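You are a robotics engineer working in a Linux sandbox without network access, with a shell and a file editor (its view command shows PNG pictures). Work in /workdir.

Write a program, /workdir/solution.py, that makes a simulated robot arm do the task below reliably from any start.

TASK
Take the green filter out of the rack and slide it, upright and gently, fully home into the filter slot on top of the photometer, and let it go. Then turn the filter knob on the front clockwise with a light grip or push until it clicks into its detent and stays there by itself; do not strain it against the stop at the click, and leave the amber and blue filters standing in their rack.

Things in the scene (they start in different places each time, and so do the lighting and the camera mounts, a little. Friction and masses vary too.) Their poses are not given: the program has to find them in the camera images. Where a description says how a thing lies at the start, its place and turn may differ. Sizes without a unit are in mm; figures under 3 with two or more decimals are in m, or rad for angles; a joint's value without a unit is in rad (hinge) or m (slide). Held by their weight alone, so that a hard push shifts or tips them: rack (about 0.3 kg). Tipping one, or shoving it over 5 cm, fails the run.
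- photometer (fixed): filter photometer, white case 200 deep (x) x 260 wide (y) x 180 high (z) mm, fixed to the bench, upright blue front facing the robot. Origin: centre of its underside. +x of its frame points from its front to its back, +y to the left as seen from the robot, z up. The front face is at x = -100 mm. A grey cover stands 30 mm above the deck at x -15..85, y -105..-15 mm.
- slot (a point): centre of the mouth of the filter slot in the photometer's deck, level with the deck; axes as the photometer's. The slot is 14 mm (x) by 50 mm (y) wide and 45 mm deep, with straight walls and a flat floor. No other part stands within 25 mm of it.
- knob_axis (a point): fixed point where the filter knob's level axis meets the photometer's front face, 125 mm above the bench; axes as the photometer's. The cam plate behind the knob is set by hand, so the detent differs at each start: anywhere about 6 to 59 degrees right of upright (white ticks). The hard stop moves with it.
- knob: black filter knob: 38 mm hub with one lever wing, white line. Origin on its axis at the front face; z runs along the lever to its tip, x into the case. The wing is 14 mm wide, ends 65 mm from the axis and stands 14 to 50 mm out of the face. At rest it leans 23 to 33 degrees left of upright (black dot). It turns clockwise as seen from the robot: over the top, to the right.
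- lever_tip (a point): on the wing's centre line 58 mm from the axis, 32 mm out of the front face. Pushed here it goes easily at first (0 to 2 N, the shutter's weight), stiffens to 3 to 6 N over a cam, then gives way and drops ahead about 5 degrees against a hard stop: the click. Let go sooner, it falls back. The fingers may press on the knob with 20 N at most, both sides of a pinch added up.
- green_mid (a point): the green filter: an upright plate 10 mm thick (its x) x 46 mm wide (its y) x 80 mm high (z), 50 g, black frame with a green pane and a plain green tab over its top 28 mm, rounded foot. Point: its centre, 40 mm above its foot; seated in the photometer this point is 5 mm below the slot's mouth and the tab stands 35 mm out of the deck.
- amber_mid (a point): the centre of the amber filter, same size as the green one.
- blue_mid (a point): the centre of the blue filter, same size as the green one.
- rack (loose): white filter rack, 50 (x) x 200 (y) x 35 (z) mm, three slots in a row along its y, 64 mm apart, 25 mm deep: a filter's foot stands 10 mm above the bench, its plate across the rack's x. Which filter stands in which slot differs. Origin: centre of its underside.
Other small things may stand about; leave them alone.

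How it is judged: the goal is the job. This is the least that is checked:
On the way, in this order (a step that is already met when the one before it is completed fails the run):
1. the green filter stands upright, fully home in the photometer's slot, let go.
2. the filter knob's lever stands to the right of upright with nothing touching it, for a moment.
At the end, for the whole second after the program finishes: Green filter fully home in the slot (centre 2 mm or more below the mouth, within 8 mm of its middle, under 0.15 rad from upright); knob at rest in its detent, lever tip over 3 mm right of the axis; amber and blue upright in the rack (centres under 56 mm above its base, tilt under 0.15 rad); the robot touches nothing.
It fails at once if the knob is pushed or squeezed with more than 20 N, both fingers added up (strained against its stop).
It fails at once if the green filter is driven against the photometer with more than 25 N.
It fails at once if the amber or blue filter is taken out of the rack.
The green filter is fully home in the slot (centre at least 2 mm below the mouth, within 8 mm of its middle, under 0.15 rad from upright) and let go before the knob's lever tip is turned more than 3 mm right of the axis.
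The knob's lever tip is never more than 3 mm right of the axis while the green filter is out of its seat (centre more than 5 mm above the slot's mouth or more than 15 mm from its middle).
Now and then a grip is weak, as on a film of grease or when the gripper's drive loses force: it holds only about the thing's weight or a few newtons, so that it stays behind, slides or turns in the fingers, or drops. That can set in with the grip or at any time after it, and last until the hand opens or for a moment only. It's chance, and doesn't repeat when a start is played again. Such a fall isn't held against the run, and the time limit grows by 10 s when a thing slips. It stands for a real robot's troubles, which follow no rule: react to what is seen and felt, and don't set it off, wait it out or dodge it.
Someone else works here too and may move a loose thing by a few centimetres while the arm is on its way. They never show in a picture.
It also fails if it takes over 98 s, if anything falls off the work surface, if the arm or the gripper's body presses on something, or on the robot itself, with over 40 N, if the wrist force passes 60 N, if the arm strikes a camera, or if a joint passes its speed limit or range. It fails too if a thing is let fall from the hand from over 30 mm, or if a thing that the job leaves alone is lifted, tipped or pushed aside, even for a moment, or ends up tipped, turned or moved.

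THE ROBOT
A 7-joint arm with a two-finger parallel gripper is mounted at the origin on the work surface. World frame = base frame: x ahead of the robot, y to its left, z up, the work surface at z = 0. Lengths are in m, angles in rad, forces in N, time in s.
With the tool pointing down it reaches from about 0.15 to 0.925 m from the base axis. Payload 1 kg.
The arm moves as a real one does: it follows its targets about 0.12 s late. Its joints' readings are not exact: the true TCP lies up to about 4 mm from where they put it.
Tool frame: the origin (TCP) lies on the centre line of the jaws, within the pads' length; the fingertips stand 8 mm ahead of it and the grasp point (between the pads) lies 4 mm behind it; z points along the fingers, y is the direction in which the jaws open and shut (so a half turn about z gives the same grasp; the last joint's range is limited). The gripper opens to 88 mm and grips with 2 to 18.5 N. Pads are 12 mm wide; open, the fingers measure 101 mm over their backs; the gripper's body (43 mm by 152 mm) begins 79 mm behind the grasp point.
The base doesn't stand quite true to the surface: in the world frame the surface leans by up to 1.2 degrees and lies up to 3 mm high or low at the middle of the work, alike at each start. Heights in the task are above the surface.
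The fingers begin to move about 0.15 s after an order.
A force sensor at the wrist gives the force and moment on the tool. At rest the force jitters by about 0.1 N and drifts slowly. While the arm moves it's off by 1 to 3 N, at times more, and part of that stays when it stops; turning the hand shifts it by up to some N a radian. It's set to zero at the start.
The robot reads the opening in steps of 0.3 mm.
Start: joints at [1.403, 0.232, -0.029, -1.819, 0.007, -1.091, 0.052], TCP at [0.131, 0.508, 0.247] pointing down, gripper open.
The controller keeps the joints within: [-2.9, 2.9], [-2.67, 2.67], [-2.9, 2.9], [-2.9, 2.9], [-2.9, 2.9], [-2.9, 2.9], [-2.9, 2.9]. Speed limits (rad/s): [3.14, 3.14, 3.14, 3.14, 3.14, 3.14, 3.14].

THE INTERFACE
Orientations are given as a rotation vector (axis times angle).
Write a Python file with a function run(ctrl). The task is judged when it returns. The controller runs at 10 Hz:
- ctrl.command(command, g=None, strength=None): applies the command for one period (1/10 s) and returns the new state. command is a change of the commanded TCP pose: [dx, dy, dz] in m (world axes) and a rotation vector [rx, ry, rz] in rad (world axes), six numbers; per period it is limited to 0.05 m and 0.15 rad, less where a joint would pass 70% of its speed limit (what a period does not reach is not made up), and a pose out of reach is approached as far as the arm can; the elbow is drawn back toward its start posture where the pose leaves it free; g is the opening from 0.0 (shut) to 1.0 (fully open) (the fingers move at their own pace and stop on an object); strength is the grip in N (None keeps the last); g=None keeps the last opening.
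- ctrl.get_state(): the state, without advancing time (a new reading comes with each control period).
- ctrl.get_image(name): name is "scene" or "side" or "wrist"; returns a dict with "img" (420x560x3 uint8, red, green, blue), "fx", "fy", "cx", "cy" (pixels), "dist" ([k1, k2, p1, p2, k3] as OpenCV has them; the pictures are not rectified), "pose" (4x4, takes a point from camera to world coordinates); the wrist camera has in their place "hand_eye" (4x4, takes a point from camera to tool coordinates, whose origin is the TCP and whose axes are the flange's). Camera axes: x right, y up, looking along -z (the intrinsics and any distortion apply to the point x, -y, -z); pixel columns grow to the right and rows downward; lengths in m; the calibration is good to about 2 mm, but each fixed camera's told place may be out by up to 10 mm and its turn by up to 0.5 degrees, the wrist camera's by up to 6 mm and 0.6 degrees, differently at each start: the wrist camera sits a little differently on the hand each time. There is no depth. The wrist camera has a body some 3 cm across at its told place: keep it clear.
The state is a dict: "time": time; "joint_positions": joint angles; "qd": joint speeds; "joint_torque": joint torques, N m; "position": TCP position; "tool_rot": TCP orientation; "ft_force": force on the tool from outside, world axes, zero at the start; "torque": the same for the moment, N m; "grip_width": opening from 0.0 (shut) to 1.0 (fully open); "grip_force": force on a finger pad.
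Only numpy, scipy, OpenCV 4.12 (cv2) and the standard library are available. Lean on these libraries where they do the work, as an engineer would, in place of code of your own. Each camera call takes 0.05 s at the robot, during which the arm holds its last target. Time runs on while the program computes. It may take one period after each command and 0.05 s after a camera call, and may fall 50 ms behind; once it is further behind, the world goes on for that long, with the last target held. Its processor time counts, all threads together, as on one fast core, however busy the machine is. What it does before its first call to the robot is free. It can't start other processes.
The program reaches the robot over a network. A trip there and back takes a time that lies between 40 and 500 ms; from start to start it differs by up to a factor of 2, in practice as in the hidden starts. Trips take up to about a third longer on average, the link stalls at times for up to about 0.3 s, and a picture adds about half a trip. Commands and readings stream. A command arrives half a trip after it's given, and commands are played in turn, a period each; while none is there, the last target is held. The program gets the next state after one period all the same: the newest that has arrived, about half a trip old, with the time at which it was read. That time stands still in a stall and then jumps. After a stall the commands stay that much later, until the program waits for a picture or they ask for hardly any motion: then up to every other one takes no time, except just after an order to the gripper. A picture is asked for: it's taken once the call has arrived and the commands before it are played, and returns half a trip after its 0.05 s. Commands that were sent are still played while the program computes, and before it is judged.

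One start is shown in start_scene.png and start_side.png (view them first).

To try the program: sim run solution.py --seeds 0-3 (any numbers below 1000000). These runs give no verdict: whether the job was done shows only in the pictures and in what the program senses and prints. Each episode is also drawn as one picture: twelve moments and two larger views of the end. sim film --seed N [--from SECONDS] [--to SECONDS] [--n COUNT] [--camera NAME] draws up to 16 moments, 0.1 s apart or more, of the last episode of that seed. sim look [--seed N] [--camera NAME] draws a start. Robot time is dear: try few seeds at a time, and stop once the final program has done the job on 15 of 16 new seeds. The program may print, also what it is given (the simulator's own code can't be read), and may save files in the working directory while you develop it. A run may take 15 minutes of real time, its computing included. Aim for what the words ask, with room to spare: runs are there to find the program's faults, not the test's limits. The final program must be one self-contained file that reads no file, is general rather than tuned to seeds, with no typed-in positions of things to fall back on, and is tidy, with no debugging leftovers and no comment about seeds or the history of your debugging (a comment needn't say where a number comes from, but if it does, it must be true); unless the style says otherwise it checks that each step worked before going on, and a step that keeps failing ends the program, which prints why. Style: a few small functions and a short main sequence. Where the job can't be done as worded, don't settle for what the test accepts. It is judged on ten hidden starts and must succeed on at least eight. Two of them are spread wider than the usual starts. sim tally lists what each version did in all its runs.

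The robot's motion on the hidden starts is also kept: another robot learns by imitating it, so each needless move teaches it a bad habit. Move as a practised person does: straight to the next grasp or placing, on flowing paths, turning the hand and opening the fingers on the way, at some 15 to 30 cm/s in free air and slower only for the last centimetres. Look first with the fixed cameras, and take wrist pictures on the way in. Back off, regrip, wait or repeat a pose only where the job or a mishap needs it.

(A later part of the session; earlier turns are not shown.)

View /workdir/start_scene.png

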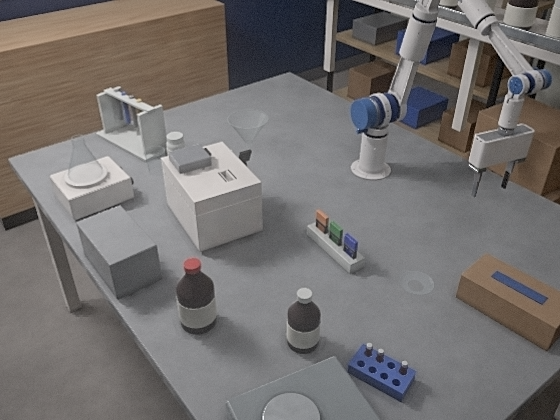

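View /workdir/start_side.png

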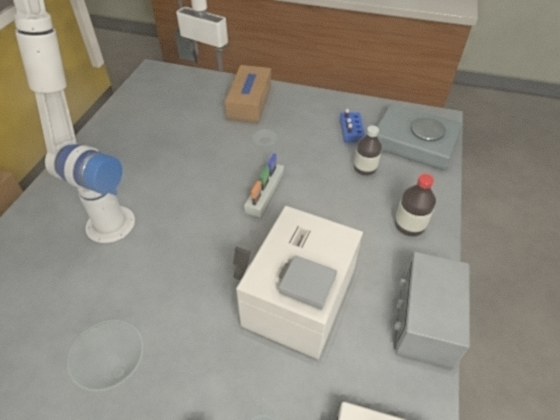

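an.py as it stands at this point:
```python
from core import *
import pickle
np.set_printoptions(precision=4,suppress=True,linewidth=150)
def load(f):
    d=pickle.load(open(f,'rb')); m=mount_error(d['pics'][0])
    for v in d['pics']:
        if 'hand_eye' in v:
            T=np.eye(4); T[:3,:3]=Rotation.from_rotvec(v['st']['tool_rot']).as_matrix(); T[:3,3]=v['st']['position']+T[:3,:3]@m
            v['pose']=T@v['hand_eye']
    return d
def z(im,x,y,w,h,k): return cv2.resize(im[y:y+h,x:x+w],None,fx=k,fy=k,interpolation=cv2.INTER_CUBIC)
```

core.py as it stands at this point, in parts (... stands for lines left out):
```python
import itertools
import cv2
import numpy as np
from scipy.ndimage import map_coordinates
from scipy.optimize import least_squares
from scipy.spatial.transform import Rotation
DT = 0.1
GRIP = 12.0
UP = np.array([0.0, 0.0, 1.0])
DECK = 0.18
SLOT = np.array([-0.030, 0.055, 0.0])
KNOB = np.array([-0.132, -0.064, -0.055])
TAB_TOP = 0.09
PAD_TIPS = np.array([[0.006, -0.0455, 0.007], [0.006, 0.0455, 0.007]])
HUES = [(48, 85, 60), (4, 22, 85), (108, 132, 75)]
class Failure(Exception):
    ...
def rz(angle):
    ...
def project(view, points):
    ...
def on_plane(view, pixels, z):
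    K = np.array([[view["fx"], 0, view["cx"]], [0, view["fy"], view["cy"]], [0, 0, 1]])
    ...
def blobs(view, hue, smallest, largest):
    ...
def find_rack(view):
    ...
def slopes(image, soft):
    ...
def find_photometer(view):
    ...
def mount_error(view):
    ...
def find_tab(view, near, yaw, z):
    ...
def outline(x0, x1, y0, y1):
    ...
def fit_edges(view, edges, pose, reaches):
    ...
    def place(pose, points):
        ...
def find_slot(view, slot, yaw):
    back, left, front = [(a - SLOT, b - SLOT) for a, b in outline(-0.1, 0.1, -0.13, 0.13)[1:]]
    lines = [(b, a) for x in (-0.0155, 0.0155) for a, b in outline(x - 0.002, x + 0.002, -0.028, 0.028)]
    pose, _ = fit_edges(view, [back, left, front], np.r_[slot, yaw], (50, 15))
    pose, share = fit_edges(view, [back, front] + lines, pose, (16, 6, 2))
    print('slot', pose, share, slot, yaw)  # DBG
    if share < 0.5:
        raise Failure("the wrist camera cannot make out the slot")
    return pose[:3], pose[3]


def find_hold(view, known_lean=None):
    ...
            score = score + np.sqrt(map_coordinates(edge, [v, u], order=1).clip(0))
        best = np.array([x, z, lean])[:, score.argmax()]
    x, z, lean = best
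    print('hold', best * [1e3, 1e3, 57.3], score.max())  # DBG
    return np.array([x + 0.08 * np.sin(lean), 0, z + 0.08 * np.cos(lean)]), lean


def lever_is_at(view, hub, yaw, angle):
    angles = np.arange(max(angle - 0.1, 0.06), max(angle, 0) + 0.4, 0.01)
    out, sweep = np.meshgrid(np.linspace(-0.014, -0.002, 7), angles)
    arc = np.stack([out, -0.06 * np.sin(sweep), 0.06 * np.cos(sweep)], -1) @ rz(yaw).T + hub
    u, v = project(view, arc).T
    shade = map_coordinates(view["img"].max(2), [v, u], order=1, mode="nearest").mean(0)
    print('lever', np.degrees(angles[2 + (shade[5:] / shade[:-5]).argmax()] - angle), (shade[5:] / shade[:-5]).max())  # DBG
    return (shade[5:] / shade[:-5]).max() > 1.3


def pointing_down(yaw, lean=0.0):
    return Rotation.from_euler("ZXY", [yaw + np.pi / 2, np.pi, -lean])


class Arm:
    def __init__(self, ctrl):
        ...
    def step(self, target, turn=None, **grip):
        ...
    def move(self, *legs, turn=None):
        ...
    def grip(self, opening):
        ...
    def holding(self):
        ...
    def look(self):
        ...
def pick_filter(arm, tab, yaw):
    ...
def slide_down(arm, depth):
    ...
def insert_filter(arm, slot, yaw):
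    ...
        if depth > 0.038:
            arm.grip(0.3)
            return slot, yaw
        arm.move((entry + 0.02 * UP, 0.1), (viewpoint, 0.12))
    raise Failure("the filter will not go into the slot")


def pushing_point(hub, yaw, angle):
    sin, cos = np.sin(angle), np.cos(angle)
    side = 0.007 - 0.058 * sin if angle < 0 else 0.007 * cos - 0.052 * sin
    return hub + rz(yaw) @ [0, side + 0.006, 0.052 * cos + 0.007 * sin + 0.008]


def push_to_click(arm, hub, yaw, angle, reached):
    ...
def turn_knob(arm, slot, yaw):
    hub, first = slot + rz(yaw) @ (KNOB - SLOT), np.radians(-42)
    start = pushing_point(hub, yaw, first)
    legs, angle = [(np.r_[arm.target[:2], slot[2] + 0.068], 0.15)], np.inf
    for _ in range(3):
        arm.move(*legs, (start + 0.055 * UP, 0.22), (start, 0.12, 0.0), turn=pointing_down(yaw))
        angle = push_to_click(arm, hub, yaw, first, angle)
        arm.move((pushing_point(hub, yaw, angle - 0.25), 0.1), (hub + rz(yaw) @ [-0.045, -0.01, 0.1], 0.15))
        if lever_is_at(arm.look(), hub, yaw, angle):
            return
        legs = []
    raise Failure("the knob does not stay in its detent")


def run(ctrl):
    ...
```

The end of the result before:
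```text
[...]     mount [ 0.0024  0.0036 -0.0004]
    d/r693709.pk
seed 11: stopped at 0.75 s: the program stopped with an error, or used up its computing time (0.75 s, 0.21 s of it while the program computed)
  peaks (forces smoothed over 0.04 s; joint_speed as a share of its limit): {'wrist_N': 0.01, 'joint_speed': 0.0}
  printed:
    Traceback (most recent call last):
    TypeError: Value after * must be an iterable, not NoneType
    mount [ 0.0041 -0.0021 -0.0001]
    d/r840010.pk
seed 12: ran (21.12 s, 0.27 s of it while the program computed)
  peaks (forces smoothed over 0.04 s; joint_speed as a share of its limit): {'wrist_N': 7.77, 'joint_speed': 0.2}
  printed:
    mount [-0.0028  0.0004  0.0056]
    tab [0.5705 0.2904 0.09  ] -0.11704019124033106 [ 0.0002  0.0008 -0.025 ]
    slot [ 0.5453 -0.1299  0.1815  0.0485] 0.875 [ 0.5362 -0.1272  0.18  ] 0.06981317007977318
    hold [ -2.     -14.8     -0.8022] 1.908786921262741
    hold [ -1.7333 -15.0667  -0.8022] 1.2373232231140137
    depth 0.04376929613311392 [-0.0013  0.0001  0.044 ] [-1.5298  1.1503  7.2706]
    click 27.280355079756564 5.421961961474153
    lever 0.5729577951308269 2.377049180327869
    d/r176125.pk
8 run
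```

```bash
cd /workdir; python3 -c "
from an import *
D=[load('d/s%d.pk'%i)['pics'] for i in (8,10,11)]
ims=[d[2]['img'] for d in D]+[d[1]['img'] for d in D]
for d in D: print([[(len(b),on_plane(d[2],b.mean(0),.072)[0].round(3)[:2].tolist()) for b in blobs(d[2],h,10,900)] for h in HUES])
cv2.imwrite('m1.png',np.vstack([np.hstack(ims[i:i+3]) for i in (0,3)])[...,::-1])
ims=[load('d/s%d.pk'%i)['pics'][7]['img'] for i in (5,6,7,9,12,3)]
cv2.imwrite('m2.png',np.vstack([np.hstack(ims[i:i+3]) for i in (0,3)])[...,::-1])
"
```

View /workdir/m1.png

View /workdir/m2.png

```text
[[], [(62, [-1.99, -0.564]), (13, [-0.02, -1.681]), (14, [0.032, -1.673]), (265, [0.041, -1.516]), (36, [-0.075, -1.389]), (29, [-0.086, -1.337]), (122, [-0.912, -0.186]), (17, [0.771, -1.684]), (14, [-0.463, -0.677]), (30, [-0.456, -0.61]), (106, [-0.791, -0.282]), (222, [0.783, -1.525]), (32, [-0.025, -0.917]), (46, [-0.449, -0.428]), (306, [-0.285, 0.112]), (30, [0.265, 0.781])], [(18, [-1.875, -1.11]), (17, [-0.96, -0.756]), (45, [-0.845, -0.488]), (59, [-1.067, -0.009]), (40, [-0.986, -0.039]), (160, [-0.882, -0.045]), (142, [-0.321, -0.211]), (612, [-0.172, -0.226]), (56, [-0.267, -0.23]), (203, [-0.3, -0.1]), (34, [0.211, 0.634]), (39, [0.203, 0.723])]]
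[[(15, [0.471, 0.139])], [(240, [-0.873, -0.314]), (460, [-0.887, -0.175]), (775, [-0.491, -0.45]), (15, [0.196, -1.043]), (33, [0.155, -0.994]), (18, [0.134, -0.94]), (161, [-0.285, -0.621]), (164, [-0.372, -0.526]), (24, [0.234, -0.954]), (24, [0.281, -0.949]), (67, [0.652, -1.108]), (19, [-0.325, -0.39]), (14, [-0.269, -0.363]), (33, [1.013, -0.873]), (80, [1.038, -0.741]), (63, [1.081, -0.617]), (12, [1.055, -0.654]), (47, [-0.232, 0.336]), (55, [0.468, 0.273]), (30, [0.318, 0.668])], [(223, [0.599, -2.313]), (679, [-0.98, -0.513]), (52, [-0.906, 0.006]), (171, [-0.814, -0.007]), (199, [-0.302, -0.182]), (818, [-0.172, -0.198]), (97, [0.469, 0.207]), (254, [0.198, 0.688])]]
[[], [(46, [-1.998, -0.618]), (143, [-0.086, -1.396]), (16, [0.123, -1.414]), (12, [-1.155, -0.522]), (183, [-0.913, -0.37]), (458, [-0.917, -0.217]), (41, [-1.175, -0.236]), (15, [0.713, -1.371]), (26, [0.606, -1.23]), (15, [0.187, -0.878]), (209, [0.227, -0.812]), (788, [-0.438, 0.044]), (83, [0.714, -0.781]), (25, [0.802, -0.822]), (129, [0.988, -0.755]), (60, [1.037, -0.666]), (34, [-0.256, 0.3]), (54, [1.031, -0.554]), (19, [1.086, -0.539]), (71, [1.052, -0.52]), (53, [0.488, 0.329]), (55, [0.223, 0.731])], [(454, [-0.976, -0.559]), (87, [-1.021, -0.027]), (42, [-0.931, -0.051]), (162, [-0.839, -0.064]), (47, [0.533, -0.81]), (795, [-0.181, -0.237]), (142, [-0.316, -0.22]), (50, [-0.528, -0.118]), (377, [-0.348, -0.127]), (79, [0.502, 0.396]), (225, [0.185, 0.677]), (17, [0.527, 0.416]), (57, [0.651, 0.603]), (64, [0.605, 0.644]), (62, [0.643, 0.628])]]
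```

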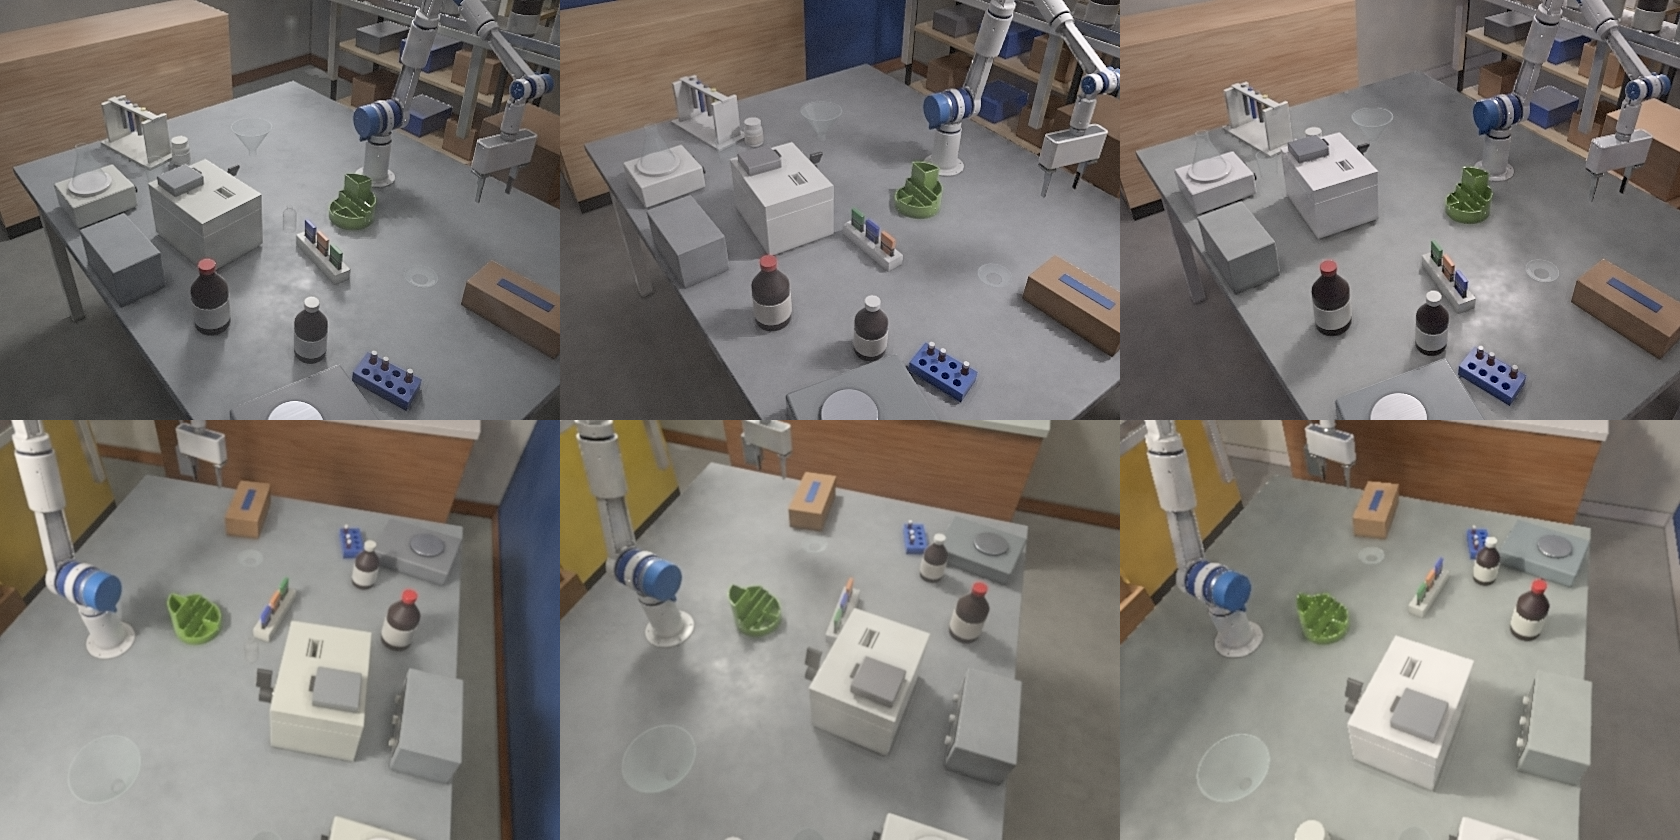

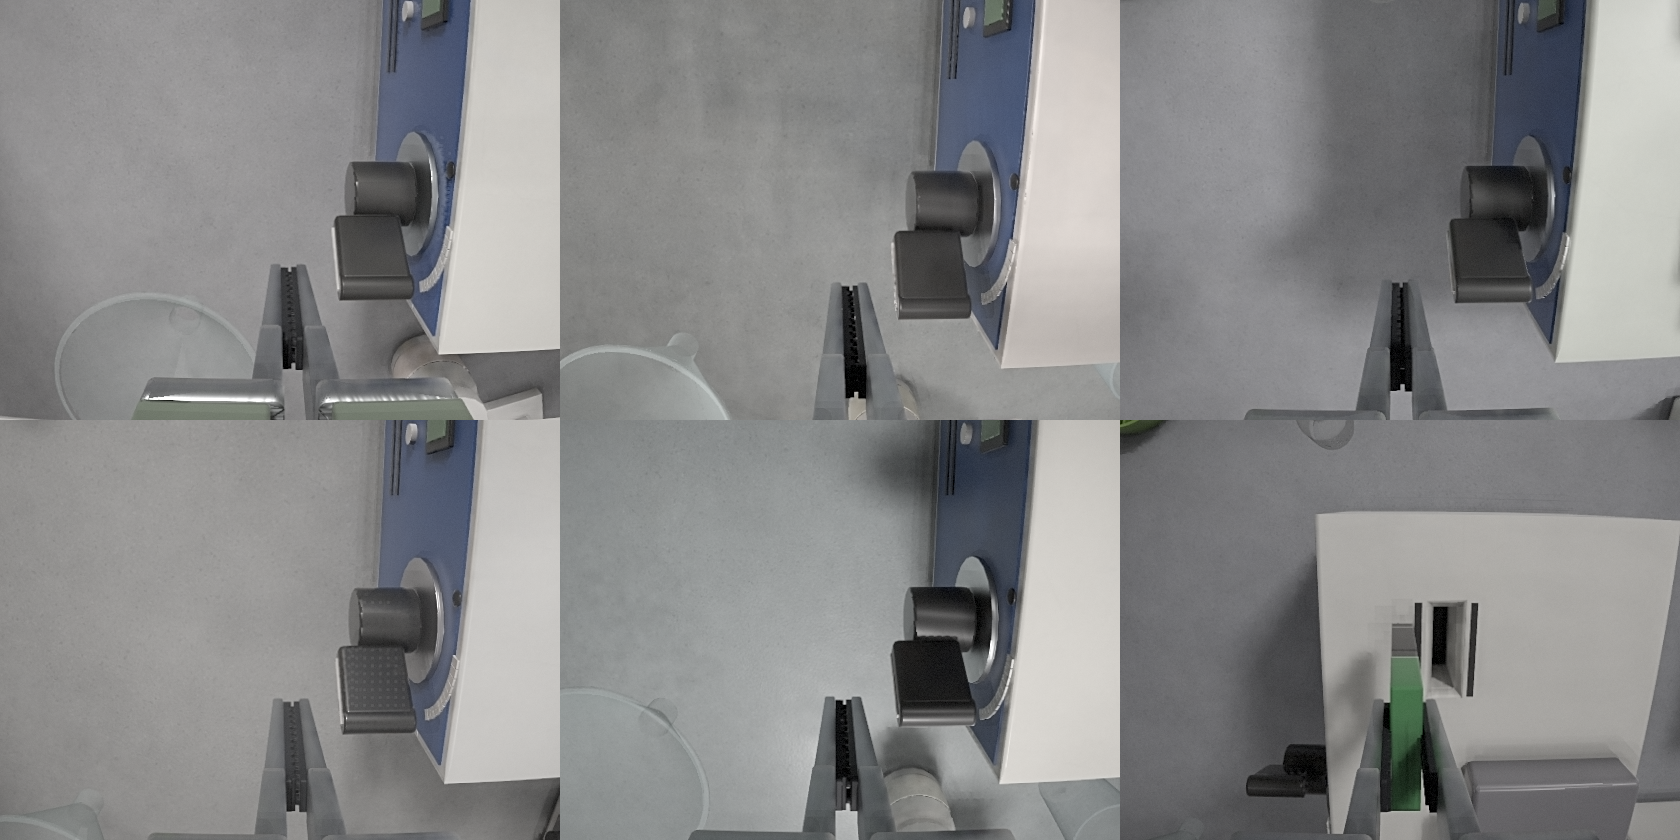

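```bash
cd /workdir; python3 - <<'E'
s=open('core.py').read()
def rep(name,new):
    global s
    i=s.index('def '+name+'('); j=s.index('\ndef ',i+5)
    s=s[:i]+new.strip()+'\n\n'+s[j:]
rep('find_rack','''
def plan_view(view, image, z, step):
    grid = np.stack(np.meshgrid(np.arange(0.2, 0.95, step), np.arange(-0.6, 0.65, step), [z]), -1)[:, :, 0]
    return grid, cv2.remap(image, project(view, grid).astype("f4"), None, cv2.INTER_LINEAR, borderMode=cv2.BORDER_REPLICATE)

def tints(view):
    r, g, b = cv2.split(cv2.GaussianBlur(view["img"], (3, 3), 0).astype("f4"))
    return np.dstack([g - np.maximum(r, b), np.minimum(r - g, 3 * (g - b)), b - np.maximum(r, g)]) / (np.max([r, g, b], 0) + 30)[..., None]

def find_rack(view):
    step = 0.004
    grid, plan = plan_view(view, tints(view), TAB_TOP - 0.014, step)
    plan = cv2.GaussianBlur(plan, (0, 0), 2) - cv2.GaussianBlur(plan, (0, 0), 7)
    best, found = 0.0, None
    for yaw in np.radians(np.arange(-48, 49, 3)):
        pitch = rz(yaw) @ [0, 0.064, 0]
        places = [np.roll(plan, np.rint(-k * pitch[1::-1] / step).astype(int), (0, 1)) for k in (-1, 0, 1)]
        for order in itertools.permutations(range(3)):
            scores = np.prod([places[k][..., colour].clip(0) for colour, k in enumerate(order)], 0)
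            _, score, _, (i, j) = cv2.minMaxLoc(scores)
            if score > best:
                best, found = score, (grid[j, i] + (order[0] - 1) * pitch, yaw)
    print('rack', best ** (1 / 3), found)  # DBG
    return found
''')
rep('lever_is_at','''
def lever_is_at(view, hub, yaw, angle):
    tip = np.array([0, -0.058 * np.sin(angle), 0.058 * np.cos(angle)])
    out, beyond = np.meshgrid(np.linspace(-0.014, -0.002, 7), np.arange(0, 0.024, 0.0005))
    u, v = project(view, (tip + np.stack([out, -beyond, 0 * out], -1)) @ rz(yaw).T + hub).T
    shade = map_coordinates(view["img"].max(2), [v, u], order=1, mode="nearest").mean(0)
    print('lever', (shade[5:] / shade[:-5]).argmax() / 2 + 1.25, (shade[5:] / shade[:-5]).max())  # DBG
    return (shade[5:] / shade[:-5]).max() > 1.3
''')
s=s.replace("yaw, angle):\n            return","yaw, max(angle + 0.05, 0.08)):\n            return")
open('core.py','w').write(s)
E
python3 -c "
from an import *
import time
for i in (0,1,2,3,5,6,7,8,9,10,11,12):
  d=load('d/s%d.pk'%i)['pics']; t=time.process_time(); print(i,end=' '); find_rack(d[2]); print('   side',end=' ');find_rack(d[1]); 
  if len(d)>4: print('     ',d[4]['st']['position'],time.process_time()-t, [np.percentile(tints(d[3])[100:300,230:340,k],[50,97]).round(2) for k in range(3)])
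for i,a in ((1,20.8),(3,33.3),(5,30.3),(6,39.2),(7,22.2),(9,34),(12,27.3)):
  d=load('d/s%d.pk'%i)['pics'];s,y=find_slot(d[5],*find_photometer(d[1])); lever_is_at(d[-1],s+rz(y)@(KNOB-SLOT),y,np.radians(a)+.05)
"
```

```text
0 rack 0.15572870414956472 (array([0.5413, 0.2636, 0.076 ]), np.float64(0.10471975511965978))
   side rack 0.10917397964103988 (array([0.6533, 0.5467, 0.076 ]), np.float64(0.7853981633974483))
      [0.5572 0.281  0.1155] 0.19450293399999996 [array([0.01, 0.26]), array([-0.01,  0.02]), array([-0.01,  0.  ])]
1 rack 0.18878952098011517 (array([0.4973, 0.2324, 0.076 ]), np.float64(-0.10471975511965978))
   side rack 0.15387487826030247 (array([0.4893, 0.2244, 0.076 ]), np.float64(-0.10471975511965978))
      [0.486  0.2318 0.1154] 0.15671509500000003 [array([-0.01,  0.23]), array([-0.02,  0.  ]), array([-0.01,  0.36])]
2 rack 0.1950316112072191 (array([0.5233, 0.3279, 0.076 ]), np.float64(-0.05235987755982989))
   side rack 0.1191729982426833 (array([0.6643, 0.5503, 0.076 ]), np.float64(0.6806784082777885))
      [0.5196 0.321  0.1154] 0.15066640099999984 [array([0.  , 0.27]), array([0.  , 0.01]), array([-0.01,  0.01])]
3 rack 0.2063157617737065 (array([0.4507, 0.3796, 0.076 ]), np.float64(-0.10471975511965978))
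   side rack 0.15125190735345737 (array([0.4547, 0.3796, 0.076 ]), np.float64(-0.10471975511965978))
      [0.4469 0.3911 0.1155] 0.253916963 [array([-0.01,  0.26]), array([-0.01,  0.02]), array([-0.03,  0.02])]
5 rack 0.20165812087737797 (array([0.392, 0.236, 0.076]), np.float64(0.0))
   side rack 0.1203860291905049 (array([0.6533, 0.5587, 0.076 ]), np.float64(0.7853981633974483))
      [0.3976 0.2581 0.1154] 0.22183684300000017 [array([-0.01,  0.27]), array([0.  , 0.01]), array([-0.01,  0.  ])]
6 rack 0.16461981679196663 (array([0.5966, 0.1302, 0.076 ]), np.float64(0.2617993877991494))
   side rack 0.1226721941429198 (array([0.6693, 0.5467, 0.076 ]), np.float64(0.7853981633974483))
      [0.5863 0.1375 0.1154] 0.21581518599999994 [array([0.  , 0.24]), array([0.  , 0.15]), array([-0.03, -0.01])]
7 rack 0.1857776085588934 (array([0.5387, 0.2014, 0.076 ]), np.float64(-0.20943951023931956))
   side rack 0.12750788684176928 (array([0.5427, 0.2174, 0.076 ]), np.float64(-0.20943951023931956))
      [0.5555 0.2063 0.1155] 0.19699089700000005 [array([-0.01,  0.26]), array([-0.03,  0.01]), array([0.  , 0.38])]
8 rack 0.10663019777254547 (array([0.4613, 0.2786, 0.076 ]), np.float64(-0.20943951023931956))
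   side rack 0.15158924211081484 (array([0.4427, 0.2756, 0.076 ]), np.float64(-0.10471975511965978))
9 rack 0.16580847505106414 (array([0.5  , 0.26 , 0.076]), np.float64(-0.20943951023931956))
   side rack 0.11239724924967594 (array([0.492, 0.256, 0.076]), np.float64(-0.20943951023931956))
      [0.5014 0.2533 0.1154] 0.21168459700000009 [array([-0.01,  0.22]), array([0.01, 0.25]), array([-0.03, -0.01])]
10 rack 0.16104235122679275 (array([0.472, 0.144, 0.076]), np.float64(0.0))
   side rack 0.10748792049503085 (array([0.5644, 0.6468, 0.076 ]), np.float64(0.8377580409572782))
11 rack 0.1442192262360267 (array([0.4787, 0.2734, 0.076 ]), np.float64(-0.20943951023931956))
   side rack 0.14406210470058733 (array([0.4787, 0.2894, 0.076 ]), np.float64(-0.20943951023931956))
12 rack 0.15632350641959 (array([0.5713, 0.2839, 0.076 ]), np.float64(-0.05235987755982989))
   side rack 0.13526341933016525 (array([0.5593, 0.2999, 0.076 ]), np.float64(-0.05235987755982989))
      [0.5705 0.2896 0.1155] 0.2235147289999997 [array([0.  , 0.24]), array([-0.01,  0.01]), array([-0.01,  0.  ])]
slot [ 0.6628 -0.0626  0.1795 -0.1036] 0.9333333333333333 [ 0.6609 -0.0722  0.18  ] -0.10471975511965978
lever 9.75 2.269230769230769
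slot [ 0.5104 -0.091   0.1803  0.0172] 0.8 [ 0.5131 -0.0961  0.18  ] 0.03490658503988659
lever 9.75 2.538243626062323
slot [ 0.5058 -0.1475  0.1813 -0.0984] 0.8916666666666667 [ 0.4989 -0.148   0.18  ] -0.06981317007977318
lever 10.25 2.455040871934605
slot [ 0.5697 -0.117   0.1815 -0.0849] 0.8916666666666667 [ 0.5689 -0.113   0.18  ] -0.06981317007977318
lever 8.25 2.1739130434782608
slot [0.5817 0.0262 0.179  0.0082] 0.9 [0.5731 0.0289 0.18  ] 0.03490658503988659
lever 10.25 2.2594458438287153
slot [ 0.5654 -0.0182  0.1799  0.0674] 0.8666666666666667 [ 0.5562 -0.0172  0.18  ] 0.06981317007977318
lever 9.25 2.1421800947867298
slot [ 0.5453 -0.1299  0.1815  0.0485] 0.875 [ 0.5362 -0.1272  0.18  ] 0.06981317007977318
lever 5.25 2.5635593220338984
```

```bash
cd /workdir; cat > core.py <<'E'
"""Move the green filter from its rack into the photometer, then click the filter knob over.

The hand points down throughout, with its jaws across the filter's thickness. The fixed
cameras find things roughly; the wrist camera measures them on the way in.
"""
import itertools

import cv2
import numpy as np
from scipy.ndimage import map_coordinates
from scipy.optimize import least_squares
from scipy.spatial.transform import Rotation

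DT = 0.1
TRIES = 3
GRIP = 12.0
UP = np.array([0.0, 0.0, 1.0])
DECK = 0.18
TAB_TOP = 0.09  # height of a filter standing in the rack
SLOT = np.array([-0.030, 0.055, 0.0])  # slot's mouth, from the middle of the deck
HUB = np.array([-0.102, -0.119, -0.055])  # knob's axis at the middle of the wing, from the slot
PAD_TIPS = np.array([[0.006, -0.0455, 0.007], [0.006, 0.0455, 0.007]])  # tool frame, jaws open


class Failure(Exception):
    """The job cannot go on."""


class Slipped(Exception):
    """The filter is no longer between the fingers."""


# ---------------------------------------------------------------- geometry

def rz(angle):
    return Rotation.from_rotvec(angle * UP).as_matrix()


def pointing_down(yaw, lean=0.0):
    """Hand with its jaws along x of a frame turned by yaw, tilted to cancel the filter's lean."""
    return Rotation.from_euler("ZXY", [yaw + np.pi / 2, np.pi, -lean])


def project(view, points):
    q = (points - view["pose"][:3, 3]) @ view["pose"][:3, :3]
    xy = q[..., :2] * [-1, 1] / q[..., 2:]
    xy = xy * (1 + view["dist"][0] * (xy ** 2).sum(-1, keepdims=True))
    return xy * [view["fx"], view["fy"]] + [view["cx"], view["cy"]]


def plan_view(view, image, centre, reach, step):
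    """Level grid of points around centre, and the image's values at them."""
    span = np.arange(-reach, reach, step)
    grid = centre + np.stack(np.meshgrid(span, span, [0]), -1)[:, :, 0]
    pixels = project(view, grid).astype("f4")
    return grid, cv2.remap(image, pixels, None, cv2.INTER_LINEAR, borderMode=cv2.BORDER_REPLICATE)


def outline(x0, x1, y0, y1):
    corners = np.array([(x0, y0, 0), (x1, y0, 0), (x1, y1, 0), (x0, y1, 0)])
    return list(zip(corners, np.roll(corners, -1, 0)))


# ---------------------------------------------------------------- seeing

def tints(view):
    """How green, amber and blue each pixel is, whatever its brightness."""
    r, g, b = cv2.split(cv2.GaussianBlur(view["img"], (3, 3), 0).astype("f4"))
    excess = np.dstack([g - np.maximum(r, b), np.minimum(r - g, 3 * (g - b)), b - np.maximum(r, g)])
    return excess / (np.max([r, g, b], 0) + 30)[..., None]


def slopes(image, soft):
    """Edge directions: the gradient, its length levelled off above soft."""
    gradient = np.dstack(np.gradient(cv2.GaussianBlur(image.astype("f4"), (0, 0), 1)))
    return gradient / (np.linalg.norm(gradient, axis=2, keepdims=True) + soft)


def find_rack(views):
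    """Rough place and yaw of the green tab: the best row of three colours 64 mm apart."""
    step, best, found = 0.004, 0.04, None
    for view in views:
        grid, plan = plan_view(view, tints(view), [0.55, 0.15, TAB_TOP - 0.014], 0.45, step)
        plan = cv2.GaussianBlur(plan, (0, 0), 2) - cv2.GaussianBlur(plan, (0, 0), 7)
        plan = np.ascontiguousarray(plan.transpose(2, 0, 1))
        for yaw in np.radians(np.arange(-48, 49, 4)):
            pitch = rz(yaw) @ [0, 0.064, 0]
            places = [np.roll(plan, np.rint(-k * pitch[1::-1] / step).astype(int), (1, 2)) for k in (-1, 0, 1)]
            for order in itertools.permutations(range(3)):
                scores = np.min([places[k][colour] for colour, k in enumerate(order)], 0)
                _, score, _, (i, j) = cv2.minMaxLoc(scores)
                if score > best:
                    best, found = score, (grid[j, i] + (order[0] - 1) * pitch, yaw)
    print('rack', best, found)  # DBG
    if found is None:
        raise Failure("the fixed cameras do not show the three filters")
    return found


def find_photometer(view):
    """Rough place and yaw of the slot, from the outline of the deck and its grey cover."""
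    step, half, best, found = 0.005, 37, 0.3, None
    grid, plan = plan_view(view, view["img"].min(2), [0.6, -0.1, DECK], 0.45, step)
    plan = slopes(plan, 4)
    patch = grid[:2 * half + 1, :2 * half + 1] - grid[half, half]
    for yaw in np.radians(np.arange(-40, 41, 2)):
        xy = (patch @ rz(yaw))[..., :2]
        deck = (abs(xy) - [0.1, 0.13]).max(2)
        cover = (abs(xy - [0.035, -0.052]) - 0.05).max(2)
        model = slopes(np.clip(0.5 - np.maximum(deck, -cover) / step, 0, 1), 1)
        scores = cv2.matchTemplate(plan, model / np.linalg.norm(model, axis=2).sum(), cv2.TM_CCORR)
        _, score, _, (i, j) = cv2.minMaxLoc(scores)
        if score > best:
            best, found = score, (grid[j + half, i + half] + rz(yaw) @ SLOT, yaw)
    print('photometer', best, found)  # DBG
    if found is None:
        raise Failure("the side camera does not show the photometer")
    return found


def mount_error(view):
    """Shift of the wrist camera from its told place, from where it sees the dark pads' tips."""
    view = {**view, "pose": view["hand_eye"]}
    grey = cv2.GaussianBlur(view["img"].max(2), (3, 3), 0)
    tips = []
    for u, v in project(view, PAD_TIPS).astype(int):
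        window = grey[v - 30:v + 60, u - 45:u + 45]
        dark = window < (np.percentile(window, 2) + np.median(window)) / 2 - 5
        _, labels, stats, _ = cv2.connectedComponentsWithStats(dark.astype("u1"))
        rows, cols = np.nonzero(labels == 1 + stats[1:, cv2.CC_STAT_AREA].argmax())
        tips.append([u - 45 + cols[rows < rows.min() + 3].mean(), v - 30.5 + rows.min()])
    shift = least_squares(lambda d: (project(view, PAD_TIPS - d) - tips).ravel(), np.zeros(3)).x
    print('mount', shift)  # DBG
    if np.linalg.norm(shift) > 0.014:
        raise Failure("the wrist camera does not show the finger pads where they should be")
    return shift


def find_tab(view, near, yaw):
    """Middle of the green tab's top and the yaw of the row, from a wrist picture."""
    grid, plan = plan_view(view, tints(view), np.r_[near[:2], TAB_TOP], 0.15, 0.0005)
    tabs = []
    for colour in range(3):
        count, labels, stats, _ = cv2.connectedComponentsWithStats((plan[..., colour] > 0.1).astype("u1"))
        blobs = [grid[labels == i] for i in range(1, count) if 500 < stats[i, cv2.CC_STAT_AREA] < 6000]
        if colour == 0 and not blobs:
            raise Failure("the green filter is not standing in the rack")
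        if colour == 0:
            tabs = [min(blobs, key=lambda b: np.linalg.norm(b.mean(0) - near))]
        else:
            tabs += [b for b in blobs if (abs((b.mean(0) - tabs[0].mean(0)) @ rz(yaw))[:2] < [0.025, 0.145]).all()]
    row = np.vstack(tabs)
    yaw = -np.arctan(np.polyfit(row[:, 1], row[:, 0], 1)[0])
    green = tabs[0] @ rz(yaw)
    far_end = np.percentile(green[:, 1], 0.5)  # the end that no side face shows beyond
    top = green[green[:, 1] < far_end + 0.04, 0]
    print('tab', len(tabs), len(green), np.ptp(np.percentile(top, [3, 97])))  # DBG
    if np.ptp(np.percentile(top, [3, 97])) > 0.022:
        raise Failure("the green filter is not standing upright")
    return rz(yaw) @ [np.median(top), far_end + 0.023, TAB_TOP], yaw


def fit_edges(view, edges, pose, reaches):
    """Fit (x, y, z, yaw) of level edges, bright on their left; also the share that fits."""
    grey = view["img"].min(2).astype("f4")
    points = np.vstack([np.linspace(a, b, 14)[1:-1] for a, b in edges])
    ahead = points + np.repeat([(b - a) / 100 for a, b in edges], 12, 0)

    def place(pose, points):
        return project(view, points @ rz(pose[3]).T + pose[:3])

    for reach in reaches:
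        pixels = place(pose, points)
        normal = (place(pose, ahead) - pixels)[:, ::-1] * [1, -1]
        normal /= np.linalg.norm(normal, axis=1, keepdims=True)
        offsets = np.arange(-reach - 1, reach + 1.1, 0.25)
        u, v = (pixels + offsets[:, None, None] * normal).T
        profile = map_coordinates(grey, [v, u], order=1, cval=np.nan)
        rise = np.nan_to_num(profile[:, 8:] - profile[:, :-8])
        hits, seen = pixels + normal * offsets[4:-4][rise.argmax(1), None], rise.max(1) > 15
        fit = least_squares(lambda p: ((place(p, points) - hits) * normal).sum(1) * seen,
                            pose, loss="cauchy", x_scale=1e-3)
        pose = fit.x
    return pose, np.mean(seen & (abs(fit.fun) < 1.5))


def find_slot(view, slot, yaw):
    """The slot's mouth and yaw, from the deck's edges and the two dark lines beside the slot."""
    back, left, front = [(a - SLOT, b - SLOT) for a, b in outline(-0.1, 0.1, -0.13, 0.13)[1:]]
    lines = [(b, a) for x in (-0.0155, 0.0155) for a, b in outline(x - 0.002, x + 0.002, -0.028, 0.028)]
    pose, _ = fit_edges(view, [back, left, front], np.r_[slot, yaw], (50, 15))
    pose, share = fit_edges(view, [back, front] + lines, pose, (16, 6, 2))
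    print('slot', pose, share, slot, yaw)  # DBG
    if share < 0.5:
        raise Failure("the wrist camera cannot make out the slot")
    return pose[:3], pose[3]


def find_hold(view, known_lean=None):
    """The filter's foot (tool frame) and its lean between the pads, from its cross edges.

    Give known_lean when the foot is hidden in the slot.
    """
    free = known_lean is None
    r, g, b = cv2.split(cv2.GaussianBlur(view["img"].astype("f4"), (9, 5), 3, sigmaY=1))
    greener = cv2.Sobel((g - (r + b) / 2) / (g + 20), -1, 0, 1)
    darker = cv2.Sobel(-g / 500, -1, 0, 1) * free
    edges = [(0.023, 0.075, darker), (0.023, 0.028, greener), (0.023, 0, greener), (-0.023, 0, -greener)]
    hand = {**view, "pose": view["hand_eye"]}
    best = np.array([0, -0.018, known_lean or 0])  # x and z of the tab's top, lean
    for span in ([0.014, 0.024, 0.25 * free], [0.002, 0.004, 0.04 * free]):
        guesses = np.reshape(np.meshgrid(*np.linspace(best - span, best + span, 31).T), (3, -1))
        x, z, lean = guesses
        sin, cos, score = np.sin(lean), np.cos(lean), -abs(lean)
        for out, down, contrast in edges:
            u, v = project(hand, np.c_[x + out * cos + down * sin, 0 * x, z - out * sin + down * cos]).T
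            score += np.sqrt(map_coordinates(contrast, [v, u], order=1).clip(0))
        best = guesses[:, score.argmax()]
    print('hold', best * [1e3, 1e3, 57.3], score.max())  # DBG
    if score.max() < 0.8:
        raise Slipped
    x, z, lean = best
    return np.array([x + 0.08 * np.sin(lean), 0, z + 0.08 * np.cos(lean)]), lean


def lever_is_at(view, hub, yaw, angle):
    """Whether the black lever's end shows against the bench at about this angle."""
    tip = np.array([0, -0.058 * np.sin(angle), 0.058 * np.cos(angle)])
    out, beyond = np.meshgrid(np.linspace(-0.014, -0.002, 7), np.arange(0, 0.024, 0.0005))
    u, v = project(view, (tip + np.stack([out, -beyond, 0 * out], -1)) @ rz(yaw).T + hub).T
    shade = 1.0 + map_coordinates(view["img"].max(2), [v, u], order=1, mode="nearest").mean(0)
    print('lever', (shade[5:] / shade[:-5]).argmax() / 2 + 1.25, (shade[5:] / shade[:-5]).max())  # DBG
    return (shade[5:] / shade[:-5]).max() > 1.3


# ---------------------------------------------------------------- moving

class Arm:
    """Keeps the commanded pose, so that motions can be given as places to go."""

    def __init__(self, ctrl):
        self.ctrl = ctrl
        self.state = ctrl.get_state()
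        self.fresh = True  # false while the link stalls
        self.target = np.array(self.state["position"])
        self.turn = Rotation.from_rotvec(self.state["tool_rot"])
        self.mount = mount_error(ctrl.get_image("wrist"))

    def step(self, target, turn=None, opening=None):
        turn = self.turn if turn is None else turn
        change = np.r_[target - self.target, (turn * self.turn.inv()).as_rotvec()]
        state = self.ctrl.command(change, g=opening, strength=GRIP)
        self.fresh = state["time"] > self.state["time"]
        self.state, self.target, self.turn = state, np.array(target), turn

    def move(self, *legs, turn=None, carrying=False):
        """One flowing motion along legs of (point, speed[, opening]), corners rounded."""
        path, openings = [self.target], [None, None]
        for point, speed, *opening in legs:
            steps = int(np.linalg.norm(point - path[-1]) / speed / DT) + 1
            path.extend(np.linspace(path[-1], point, steps + 1)[1:])
            openings += (opening or [None]) * steps
        strides = [np.convolve(d, np.array([1, 2, 3, 2, 1]) / 9) for d in np.diff(path, axis=0).T]
        path, start = self.target + np.cumsum(strides, axis=1).T, self.turn
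        swing = np.zeros(3) if turn is None else (turn * start.inv()).as_rotvec()
        for i, (point, opening) in enumerate(itertools.zip_longest(path, openings), 1):
            share = (1 - np.cos(np.pi * i / len(path))) / 2
            self.step(point, Rotation.from_rotvec(share * swing) * start, opening)
            if carrying and not self.holding():
                raise Slipped

    def grip(self, opening):
        """Open or shut the fingers and wait until they have moved and come to rest."""
        widths = [self.state["grip_width"]]
        for _ in range(15):
            self.step(self.target, opening=opening)
            if self.fresh:
                widths.append(self.state["grip_width"])
                if abs(widths[-1] - widths[0]) > 0.05 and abs(widths[-1] - widths[-2]) < 0.03:
                    return

    def holding(self):
        return 0.007 < self.state["grip_width"] * 0.088 < 0.014

    def look(self):
        """Wrist picture with the camera's corrected pose, taken once the arm has caught up."""
        self.step(self.target)
        view = self.ctrl.get_image("wrist")
        self.state = self.ctrl.get_state()
        tool, hand_eye = np.eye(4), np.array(view["hand_eye"])
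        tool[:3, :3] = Rotation.from_rotvec(self.state["tool_rot"]).as_matrix()
        tool[:3, 3] = self.state["position"]
        hand_eye[:3, 3] += self.mount
        return {**view, "hand_eye": hand_eye, "tool": tool, "pose": tool @ hand_eye}


# ---------------------------------------------------------------- the job

def grasp_filter(arm, tab, yaw):
    """Come down on the green tab, looking on the way in case the rack has been moved."""
    arm.move((np.r_[tab[:2], TAB_TOP + 0.07], 0.26, 0.45), turn=pointing_down(yaw))
    tab, yaw = find_tab(arm.look(), tab, yaw)
    for _ in range(TRIES):
        arm.move((tab + 0.025 * UP, 0.15), turn=pointing_down(yaw))
        tab, yaw = find_tab(arm.look(), tab, yaw)
        print('  at', tab, yaw, tab - arm.target)  # DBG
        if np.linalg.norm((tab - arm.target)[:2]) < 0.008:
            arm.move((tab - 0.016 * UP, 0.1), turn=pointing_down(yaw))
            arm.grip(0.0)
            return tab, yaw
    raise Failure("the green filter does not stay put under the hand")


def slide_down(arm, mouth):
    """Lower the filter from the TCP height mouth until it bears, yielding to side forces."""
    zero = arm.state["ft_force"]
    while (depth := mouth - arm.target[2]) < 0.048 and (force := arm.state["ft_force"] - zero)[2] < 2:
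        if arm.state["grip_width"] < 0.08:  # it has slid on ahead: follow with open fingers
            arm.grip(0.3)
        speed = np.interp(depth, [0.002, 0.008, 0.034, 0.042], [0.015, 0.05, 0.05, 0.008])
        give = 0.0002 * (force - force.clip(-1, 1)) * [1, 1, 0]
        arm.step(arm.target + arm.fresh * (give - speed * DT * UP))
    arm.target, pressed = arm.target, arm.state["position"][2] - arm.target[2]
    arm.step(arm.target + 0.5 * pressed * UP)


def insert_filter(arm, slot, yaw):
    """Carry the filter over the deck, measure it and the slot in one picture, and seat it."""
    viewpoint = slot + rz(yaw) @ [-0.035, -0.008, 0.095]
    legs = [(arm.target + 0.1 * UP, 0.18), (slot + rz(yaw) @ [-0.035, 0.125, 0.1], 0.26)]
    for nudge in (0, 0.002, -0.002):
        arm.move(*legs, (viewpoint, 0.18), turn=pointing_down(yaw), carrying=True)
        view = arm.look()
        foot, lean = find_hold(view)
        slot, yaw = find_slot(view, slot, yaw)
        turn = pointing_down(yaw, lean)
        entry = slot + rz(yaw) @ [nudge, nudge, 0] - turn.apply(foot)
        arm.move((entry + 0.012 * UP, 0.12), (entry + 0.004 * UP, 0.04), turn=turn, carrying=True)
        slide_down(arm, entry[2])
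        view = arm.look()
        depth = slot[2] - view["tool"][2] @ np.r_[find_hold(view, lean)[0], 1]
        print('depth', depth, entry - arm.state["position"], arm.state["ft_force"])  # DBG
        if depth > 0.038:
            arm.grip(0.3)
            return slot, yaw
        legs = [(entry + 0.03 * UP, 0.08)]
    raise Failure("the filter will not go home into the slot")


def load_filter(arm, rack, photometer):
    for _ in range(TRIES):
        rack = grasp_filter(arm, *rack)
        try:
            return insert_filter(arm, *photometer)
        except Slipped:
            print("The filter slipped out of the fingers.")
            arm.move((np.r_[rack[0][:2], arm.target[2]], 0.25, 0.45))
    raise Failure("the filter keeps slipping out of the fingers")


def pushing_point(hub, yaw, angle):
    """TCP at which the shut fingers hold the lever at this angle right of upright."""
    sin, cos = np.sin(angle), np.cos(angle)
    side = 0.007 - 0.058 * sin if angle < 0 else 0.007 * cos - 0.052 * sin
    return hub + rz(yaw) @ [0, side + 0.006, 0.052 * cos + 0.007 * sin + 0.008]


def push_to_click(arm, hub, yaw, angle, creep_from):
    """Push along the lever's arc, slower as it stiffens, until it gives way or is hard."""
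    zero, peak = arm.state["ft_force"], 0.0
    while angle < np.radians(70) and np.linalg.norm(arm.state["ft_force"] - zero) < 10:
        push = 2 * arm.state["grip_force"]  # the two pads share the load
        peak = max(peak, push)
        if peak > 2.6 and push < peak / 2:
            break
        rate = np.interp(peak, [1.5, 3, 6, 8], [22, 10, 9, 4]) if angle < creep_from else 4
        angle += arm.fresh * np.radians(rate) * DT
        arm.step(pushing_point(hub, yaw, angle))
    print('click', np.degrees(angle), peak)  # DBG
    return angle


def turn_knob(arm, slot, yaw):
    """Click the lever over, draw back and see that it stays there by itself."""
    hub, first, angle = slot + rz(yaw) @ HUB, np.radians(-42), np.inf
    start = pushing_point(hub, yaw, first)
    legs = [(np.r_[arm.target[:2], slot[2] + 0.068], 0.15)]
    for _ in range(TRIES):
        arm.move(*legs, (start + 0.055 * UP, 0.22), (start, 0.12, 0.0), turn=pointing_down(yaw))
        angle = push_to_click(arm, hub, yaw, first, angle - 0.05)
        arm.move((pushing_point(hub, yaw, angle - 0.25), 0.1), (hub + rz(yaw) @ [-0.045, -0.01, 0.1], 0.15))
        if lever_is_at(arm.look(), hub, yaw, max(angle + 0.05, 0.08)):
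            return
        legs = []
    raise Failure("the knob does not stay in its detent")


def run(ctrl):
    try:
        arm = Arm(ctrl)
        side, scene = ctrl.get_image("side"), ctrl.get_image("scene")
        slot, yaw = load_filter(arm, find_rack([scene, side]), find_photometer(side))
        turn_knob(arm, slot, yaw)
        print("Done: the filter is seated and the knob rests in its detent.")
    except Failure as reason:
        print(f"Stopped: {reason}.")
E
sed -i 's/    arm.target, pressed = arm.target, arm.state\["position"\]\[2\] - arm.target\[2\]/XX/;/^XX/d;s/    arm.step(arm.target + 0.5 \* pressed \* UP)/    arm.step(arm.target + 0.001 * UP)  # ease off/' core.py
python3 -c "
from an import *
import time
for i in (0,1,2,3,5,6,7,8,9,10,11,12):
  d=load('d/s%d.pk'%i)['pics']; t=time.process_time(); print(i); r=find_rack([d[2],d[1]]); find_photometer(d[1]); t1=time.process_time()
  if len(d)>4: r=find_tab(d[3],*r); print('   ',r,find_tab(d[4],*r),d[5-1]['st']['position'],t1-t,time.process_time()-t1)
"
```

```text
mount [ 0.0024 -0.0021  0.0041]
0
rack 0.1097199097275734 (array([0.5395, 0.2638, 0.076 ]), np.float64(0.06981317007977318))
photometer 0.5950790643692017 (array([ 0.6494, -0.0234,  0.18  ]), np.float64(0.10471975511965978))
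tab 3 2176 0.010401114708305959
tab 2 2235 0.010187298901310204
    (array([0.557 , 0.2805, 0.09  ]), np.float64(0.127804767142972)) (array([0.5574, 0.2816, 0.09  ]), np.float64(0.12230716831138955)) [0.5572 0.281  0.1155] 0.29742543600000015 0.18157227799999998
mount [0.0016 0.0037 0.0029]
1
rack 0.13484792411327362 (array([0.4947, 0.2374, 0.076 ]), np.float64(-0.20943951023931956))
photometer 0.6665120124816895 (array([ 0.6609, -0.0722,  0.18  ]), np.float64(-0.10471975511965978))
tab 3 2078 0.010277045774366944
tab 3 2056 0.00967589039508887
    (array([0.4858, 0.2309, 0.09  ]), np.float64(-0.15598969891315972)) (array([0.4852, 0.231 , 0.09  ]), np.float64(-0.14795374062080602)) [0.486  0.2318 0.1154] 0.22034300799999995 0.16007715600000005
mount [ 0.0038 -0.0011  0.0009]
2
rack 0.14124876260757446 (array([0.5205, 0.3278, 0.076 ]), np.float64(-0.06981317007977318))
photometer 0.5982183218002319 (array([0.6429, 0.0036, 0.18  ]), np.float64(-0.13962634015954636))
tab 3 2286 0.010303003627380625
tab 2 2206 0.010023918409519716
    (array([0.5194, 0.3206, 0.09  ]), np.float64(-0.05793515102282631)) (array([0.5192, 0.3212, 0.09  ]), np.float64(-0.05910198829037073)) [0.5196 0.321  0.1154] 0.27846614800000014 0.1555444829999999
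mount [-0.0011 -0.0002  0.0047]
3
rack 0.1594996601343155 (array([0.4533, 0.3786, 0.076 ]), np.float64(-0.20943951023931956))
photometer 0.5833259224891663 (array([ 0.5131, -0.0961,  0.18  ]), np.float64(0.03490658503988659))
tab 3 2095 0.010281689376428316
tab 2 2150 0.009960069546399886
    (array([0.4469, 0.3901, 0.09  ]), np.float64(-0.09188969582034862)) (array([0.447 , 0.3914, 0.09  ]), np.float64(-0.09761242760132678)) [0.4469 0.3911 0.1155] 0.22034848299999998 0.16488988799999982
mount [-0.0051 -0.0018  0.0001]
5
rack 0.14588038623332977 (array([0.3955, 0.2482, 0.076 ]), np.float64(-0.06981317007977318))
photometer 0.5795872807502747 (array([ 0.4989, -0.148 ,  0.18  ]), np.float64(-0.06981317007977318))
tab 2 2116 0.010390628302425209
tab 3 2231 0.010205008463342768
    (array([0.3975, 0.2572, 0.09  ]), np.float64(0.019253102941206766)) (array([0.3968, 0.2572, 0.09  ]), np.float64(0.012366379852079643)) [0.3976 0.2581 0.1154] 0.2839961930000001 0.16347737900000014
mount [-0.0004 -0.002   0.006 ]
6
rack 0.12240203469991684 (array([0.5973, 0.1334, 0.076 ]), np.float64(0.20943951023931956))
photometer 0.6057220697402954 (array([ 0.5689, -0.113 ,  0.18  ]), np.float64(-0.06981317007977318))
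tab 2 1976 0.009893376548291366
tab 3 1993 0.00981534436742848
    (array([0.5864, 0.1357, 0.09  ]), np.float64(0.23349351695916842)) (array([0.5855, 0.1369, 0.09  ]), np.float64(0.2342963112966185)) [0.5863 0.1375 0.1154] 0.29410069399999994 0.14370271099999998
mount [-0.0008  0.0013  0.004 ]
7
rack 0.13234494626522064 (array([0.5424, 0.2065, 0.076 ]), np.float64(-0.2792526803190927))
photometer 0.5855844616889954 (array([0.5731, 0.0289, 0.18  ]), np.float64(0.03490658503988659))
tab 3 2040 0.010276344145544125
tab 3 1990 0.009570924845409445
    (array([0.5552, 0.2057, 0.09  ]), np.float64(-0.16569352128637652)) (array([0.5556, 0.2065, 0.09  ]), np.float64(-0.16980548671749515)) [0.5555 0.2063 0.1155] 0.2859929269999997 0.17421117300000066
mount [0.0005 0.0017 0.0034]
8
rack 0.11746571958065033 (array([0.4453, 0.2746, 0.076 ]), np.float64(-0.20943951023931956))
photometer 0.5425623655319214 (array([ 0.6012, -0.0122,  0.18  ]), np.float64(0.06981317007977318))
mount [-0.0011 -0.0027  0.0041]
9
rack 0.14867612719535828 (array([0.5  , 0.256, 0.076]), np.float64(-0.20943951023931956))
photometer 0.572873592376709 (array([ 0.5562, -0.0172,  0.18  ]), np.float64(0.06981317007977318))
tab 3 2146 0.01008282493158863
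tab 3 2149 0.010056303789482413
    (array([0.5006, 0.2518, 0.09  ]), np.float64(-0.19283871866166735)) (array([0.5005, 0.2528, 0.09  ]), np.float64(-0.19191770679314152)) [0.5014 0.2533 0.1154] 0.2929156009999998 0.17068458600000014
mount [ 0.0024  0.0036 -0.0004]
10
rack 0.10763896256685257 (array([0.4711, 0.1486, 0.076 ]), np.float64(-0.13962634015954636))
photometer 0.571085512638092 (array([0.5859, 0.0278, 0.18  ]), np.float64(-0.10471975511965978))
mount [ 0.0041 -0.0021 -0.0001]
11
rack 0.11516115069389343 (array([0.4787, 0.2894, 0.076 ]), np.float64(-0.20943951023931956))
photometer 0.6052515506744385 (array([ 0.5509, -0.0772,  0.18  ]), np.float64(-0.10471975511965978))
mount [-0.0028  0.0004  0.0056]
12
rack 0.12279589474201202 (array([0.5729, 0.2794, 0.076 ]), np.float64(-0.13962634015954636))
photometer 0.6039962768554688 (array([ 0.5362, -0.1272,  0.18  ]), np.float64(0.06981317007977318))
tab 3 2073 0.010203687141211115
tab 2 2063 0.009867975335325796
    (array([0.5702, 0.2881, 0.09  ]), np.float64(-0.08528963314264564)) (array([0.5703, 0.2893, 0.09  ]), np.float64(-0.09063959086649385)) [0.5705 0.2896 0.1155] 0.28085935099999926 0.16104534600000076
```

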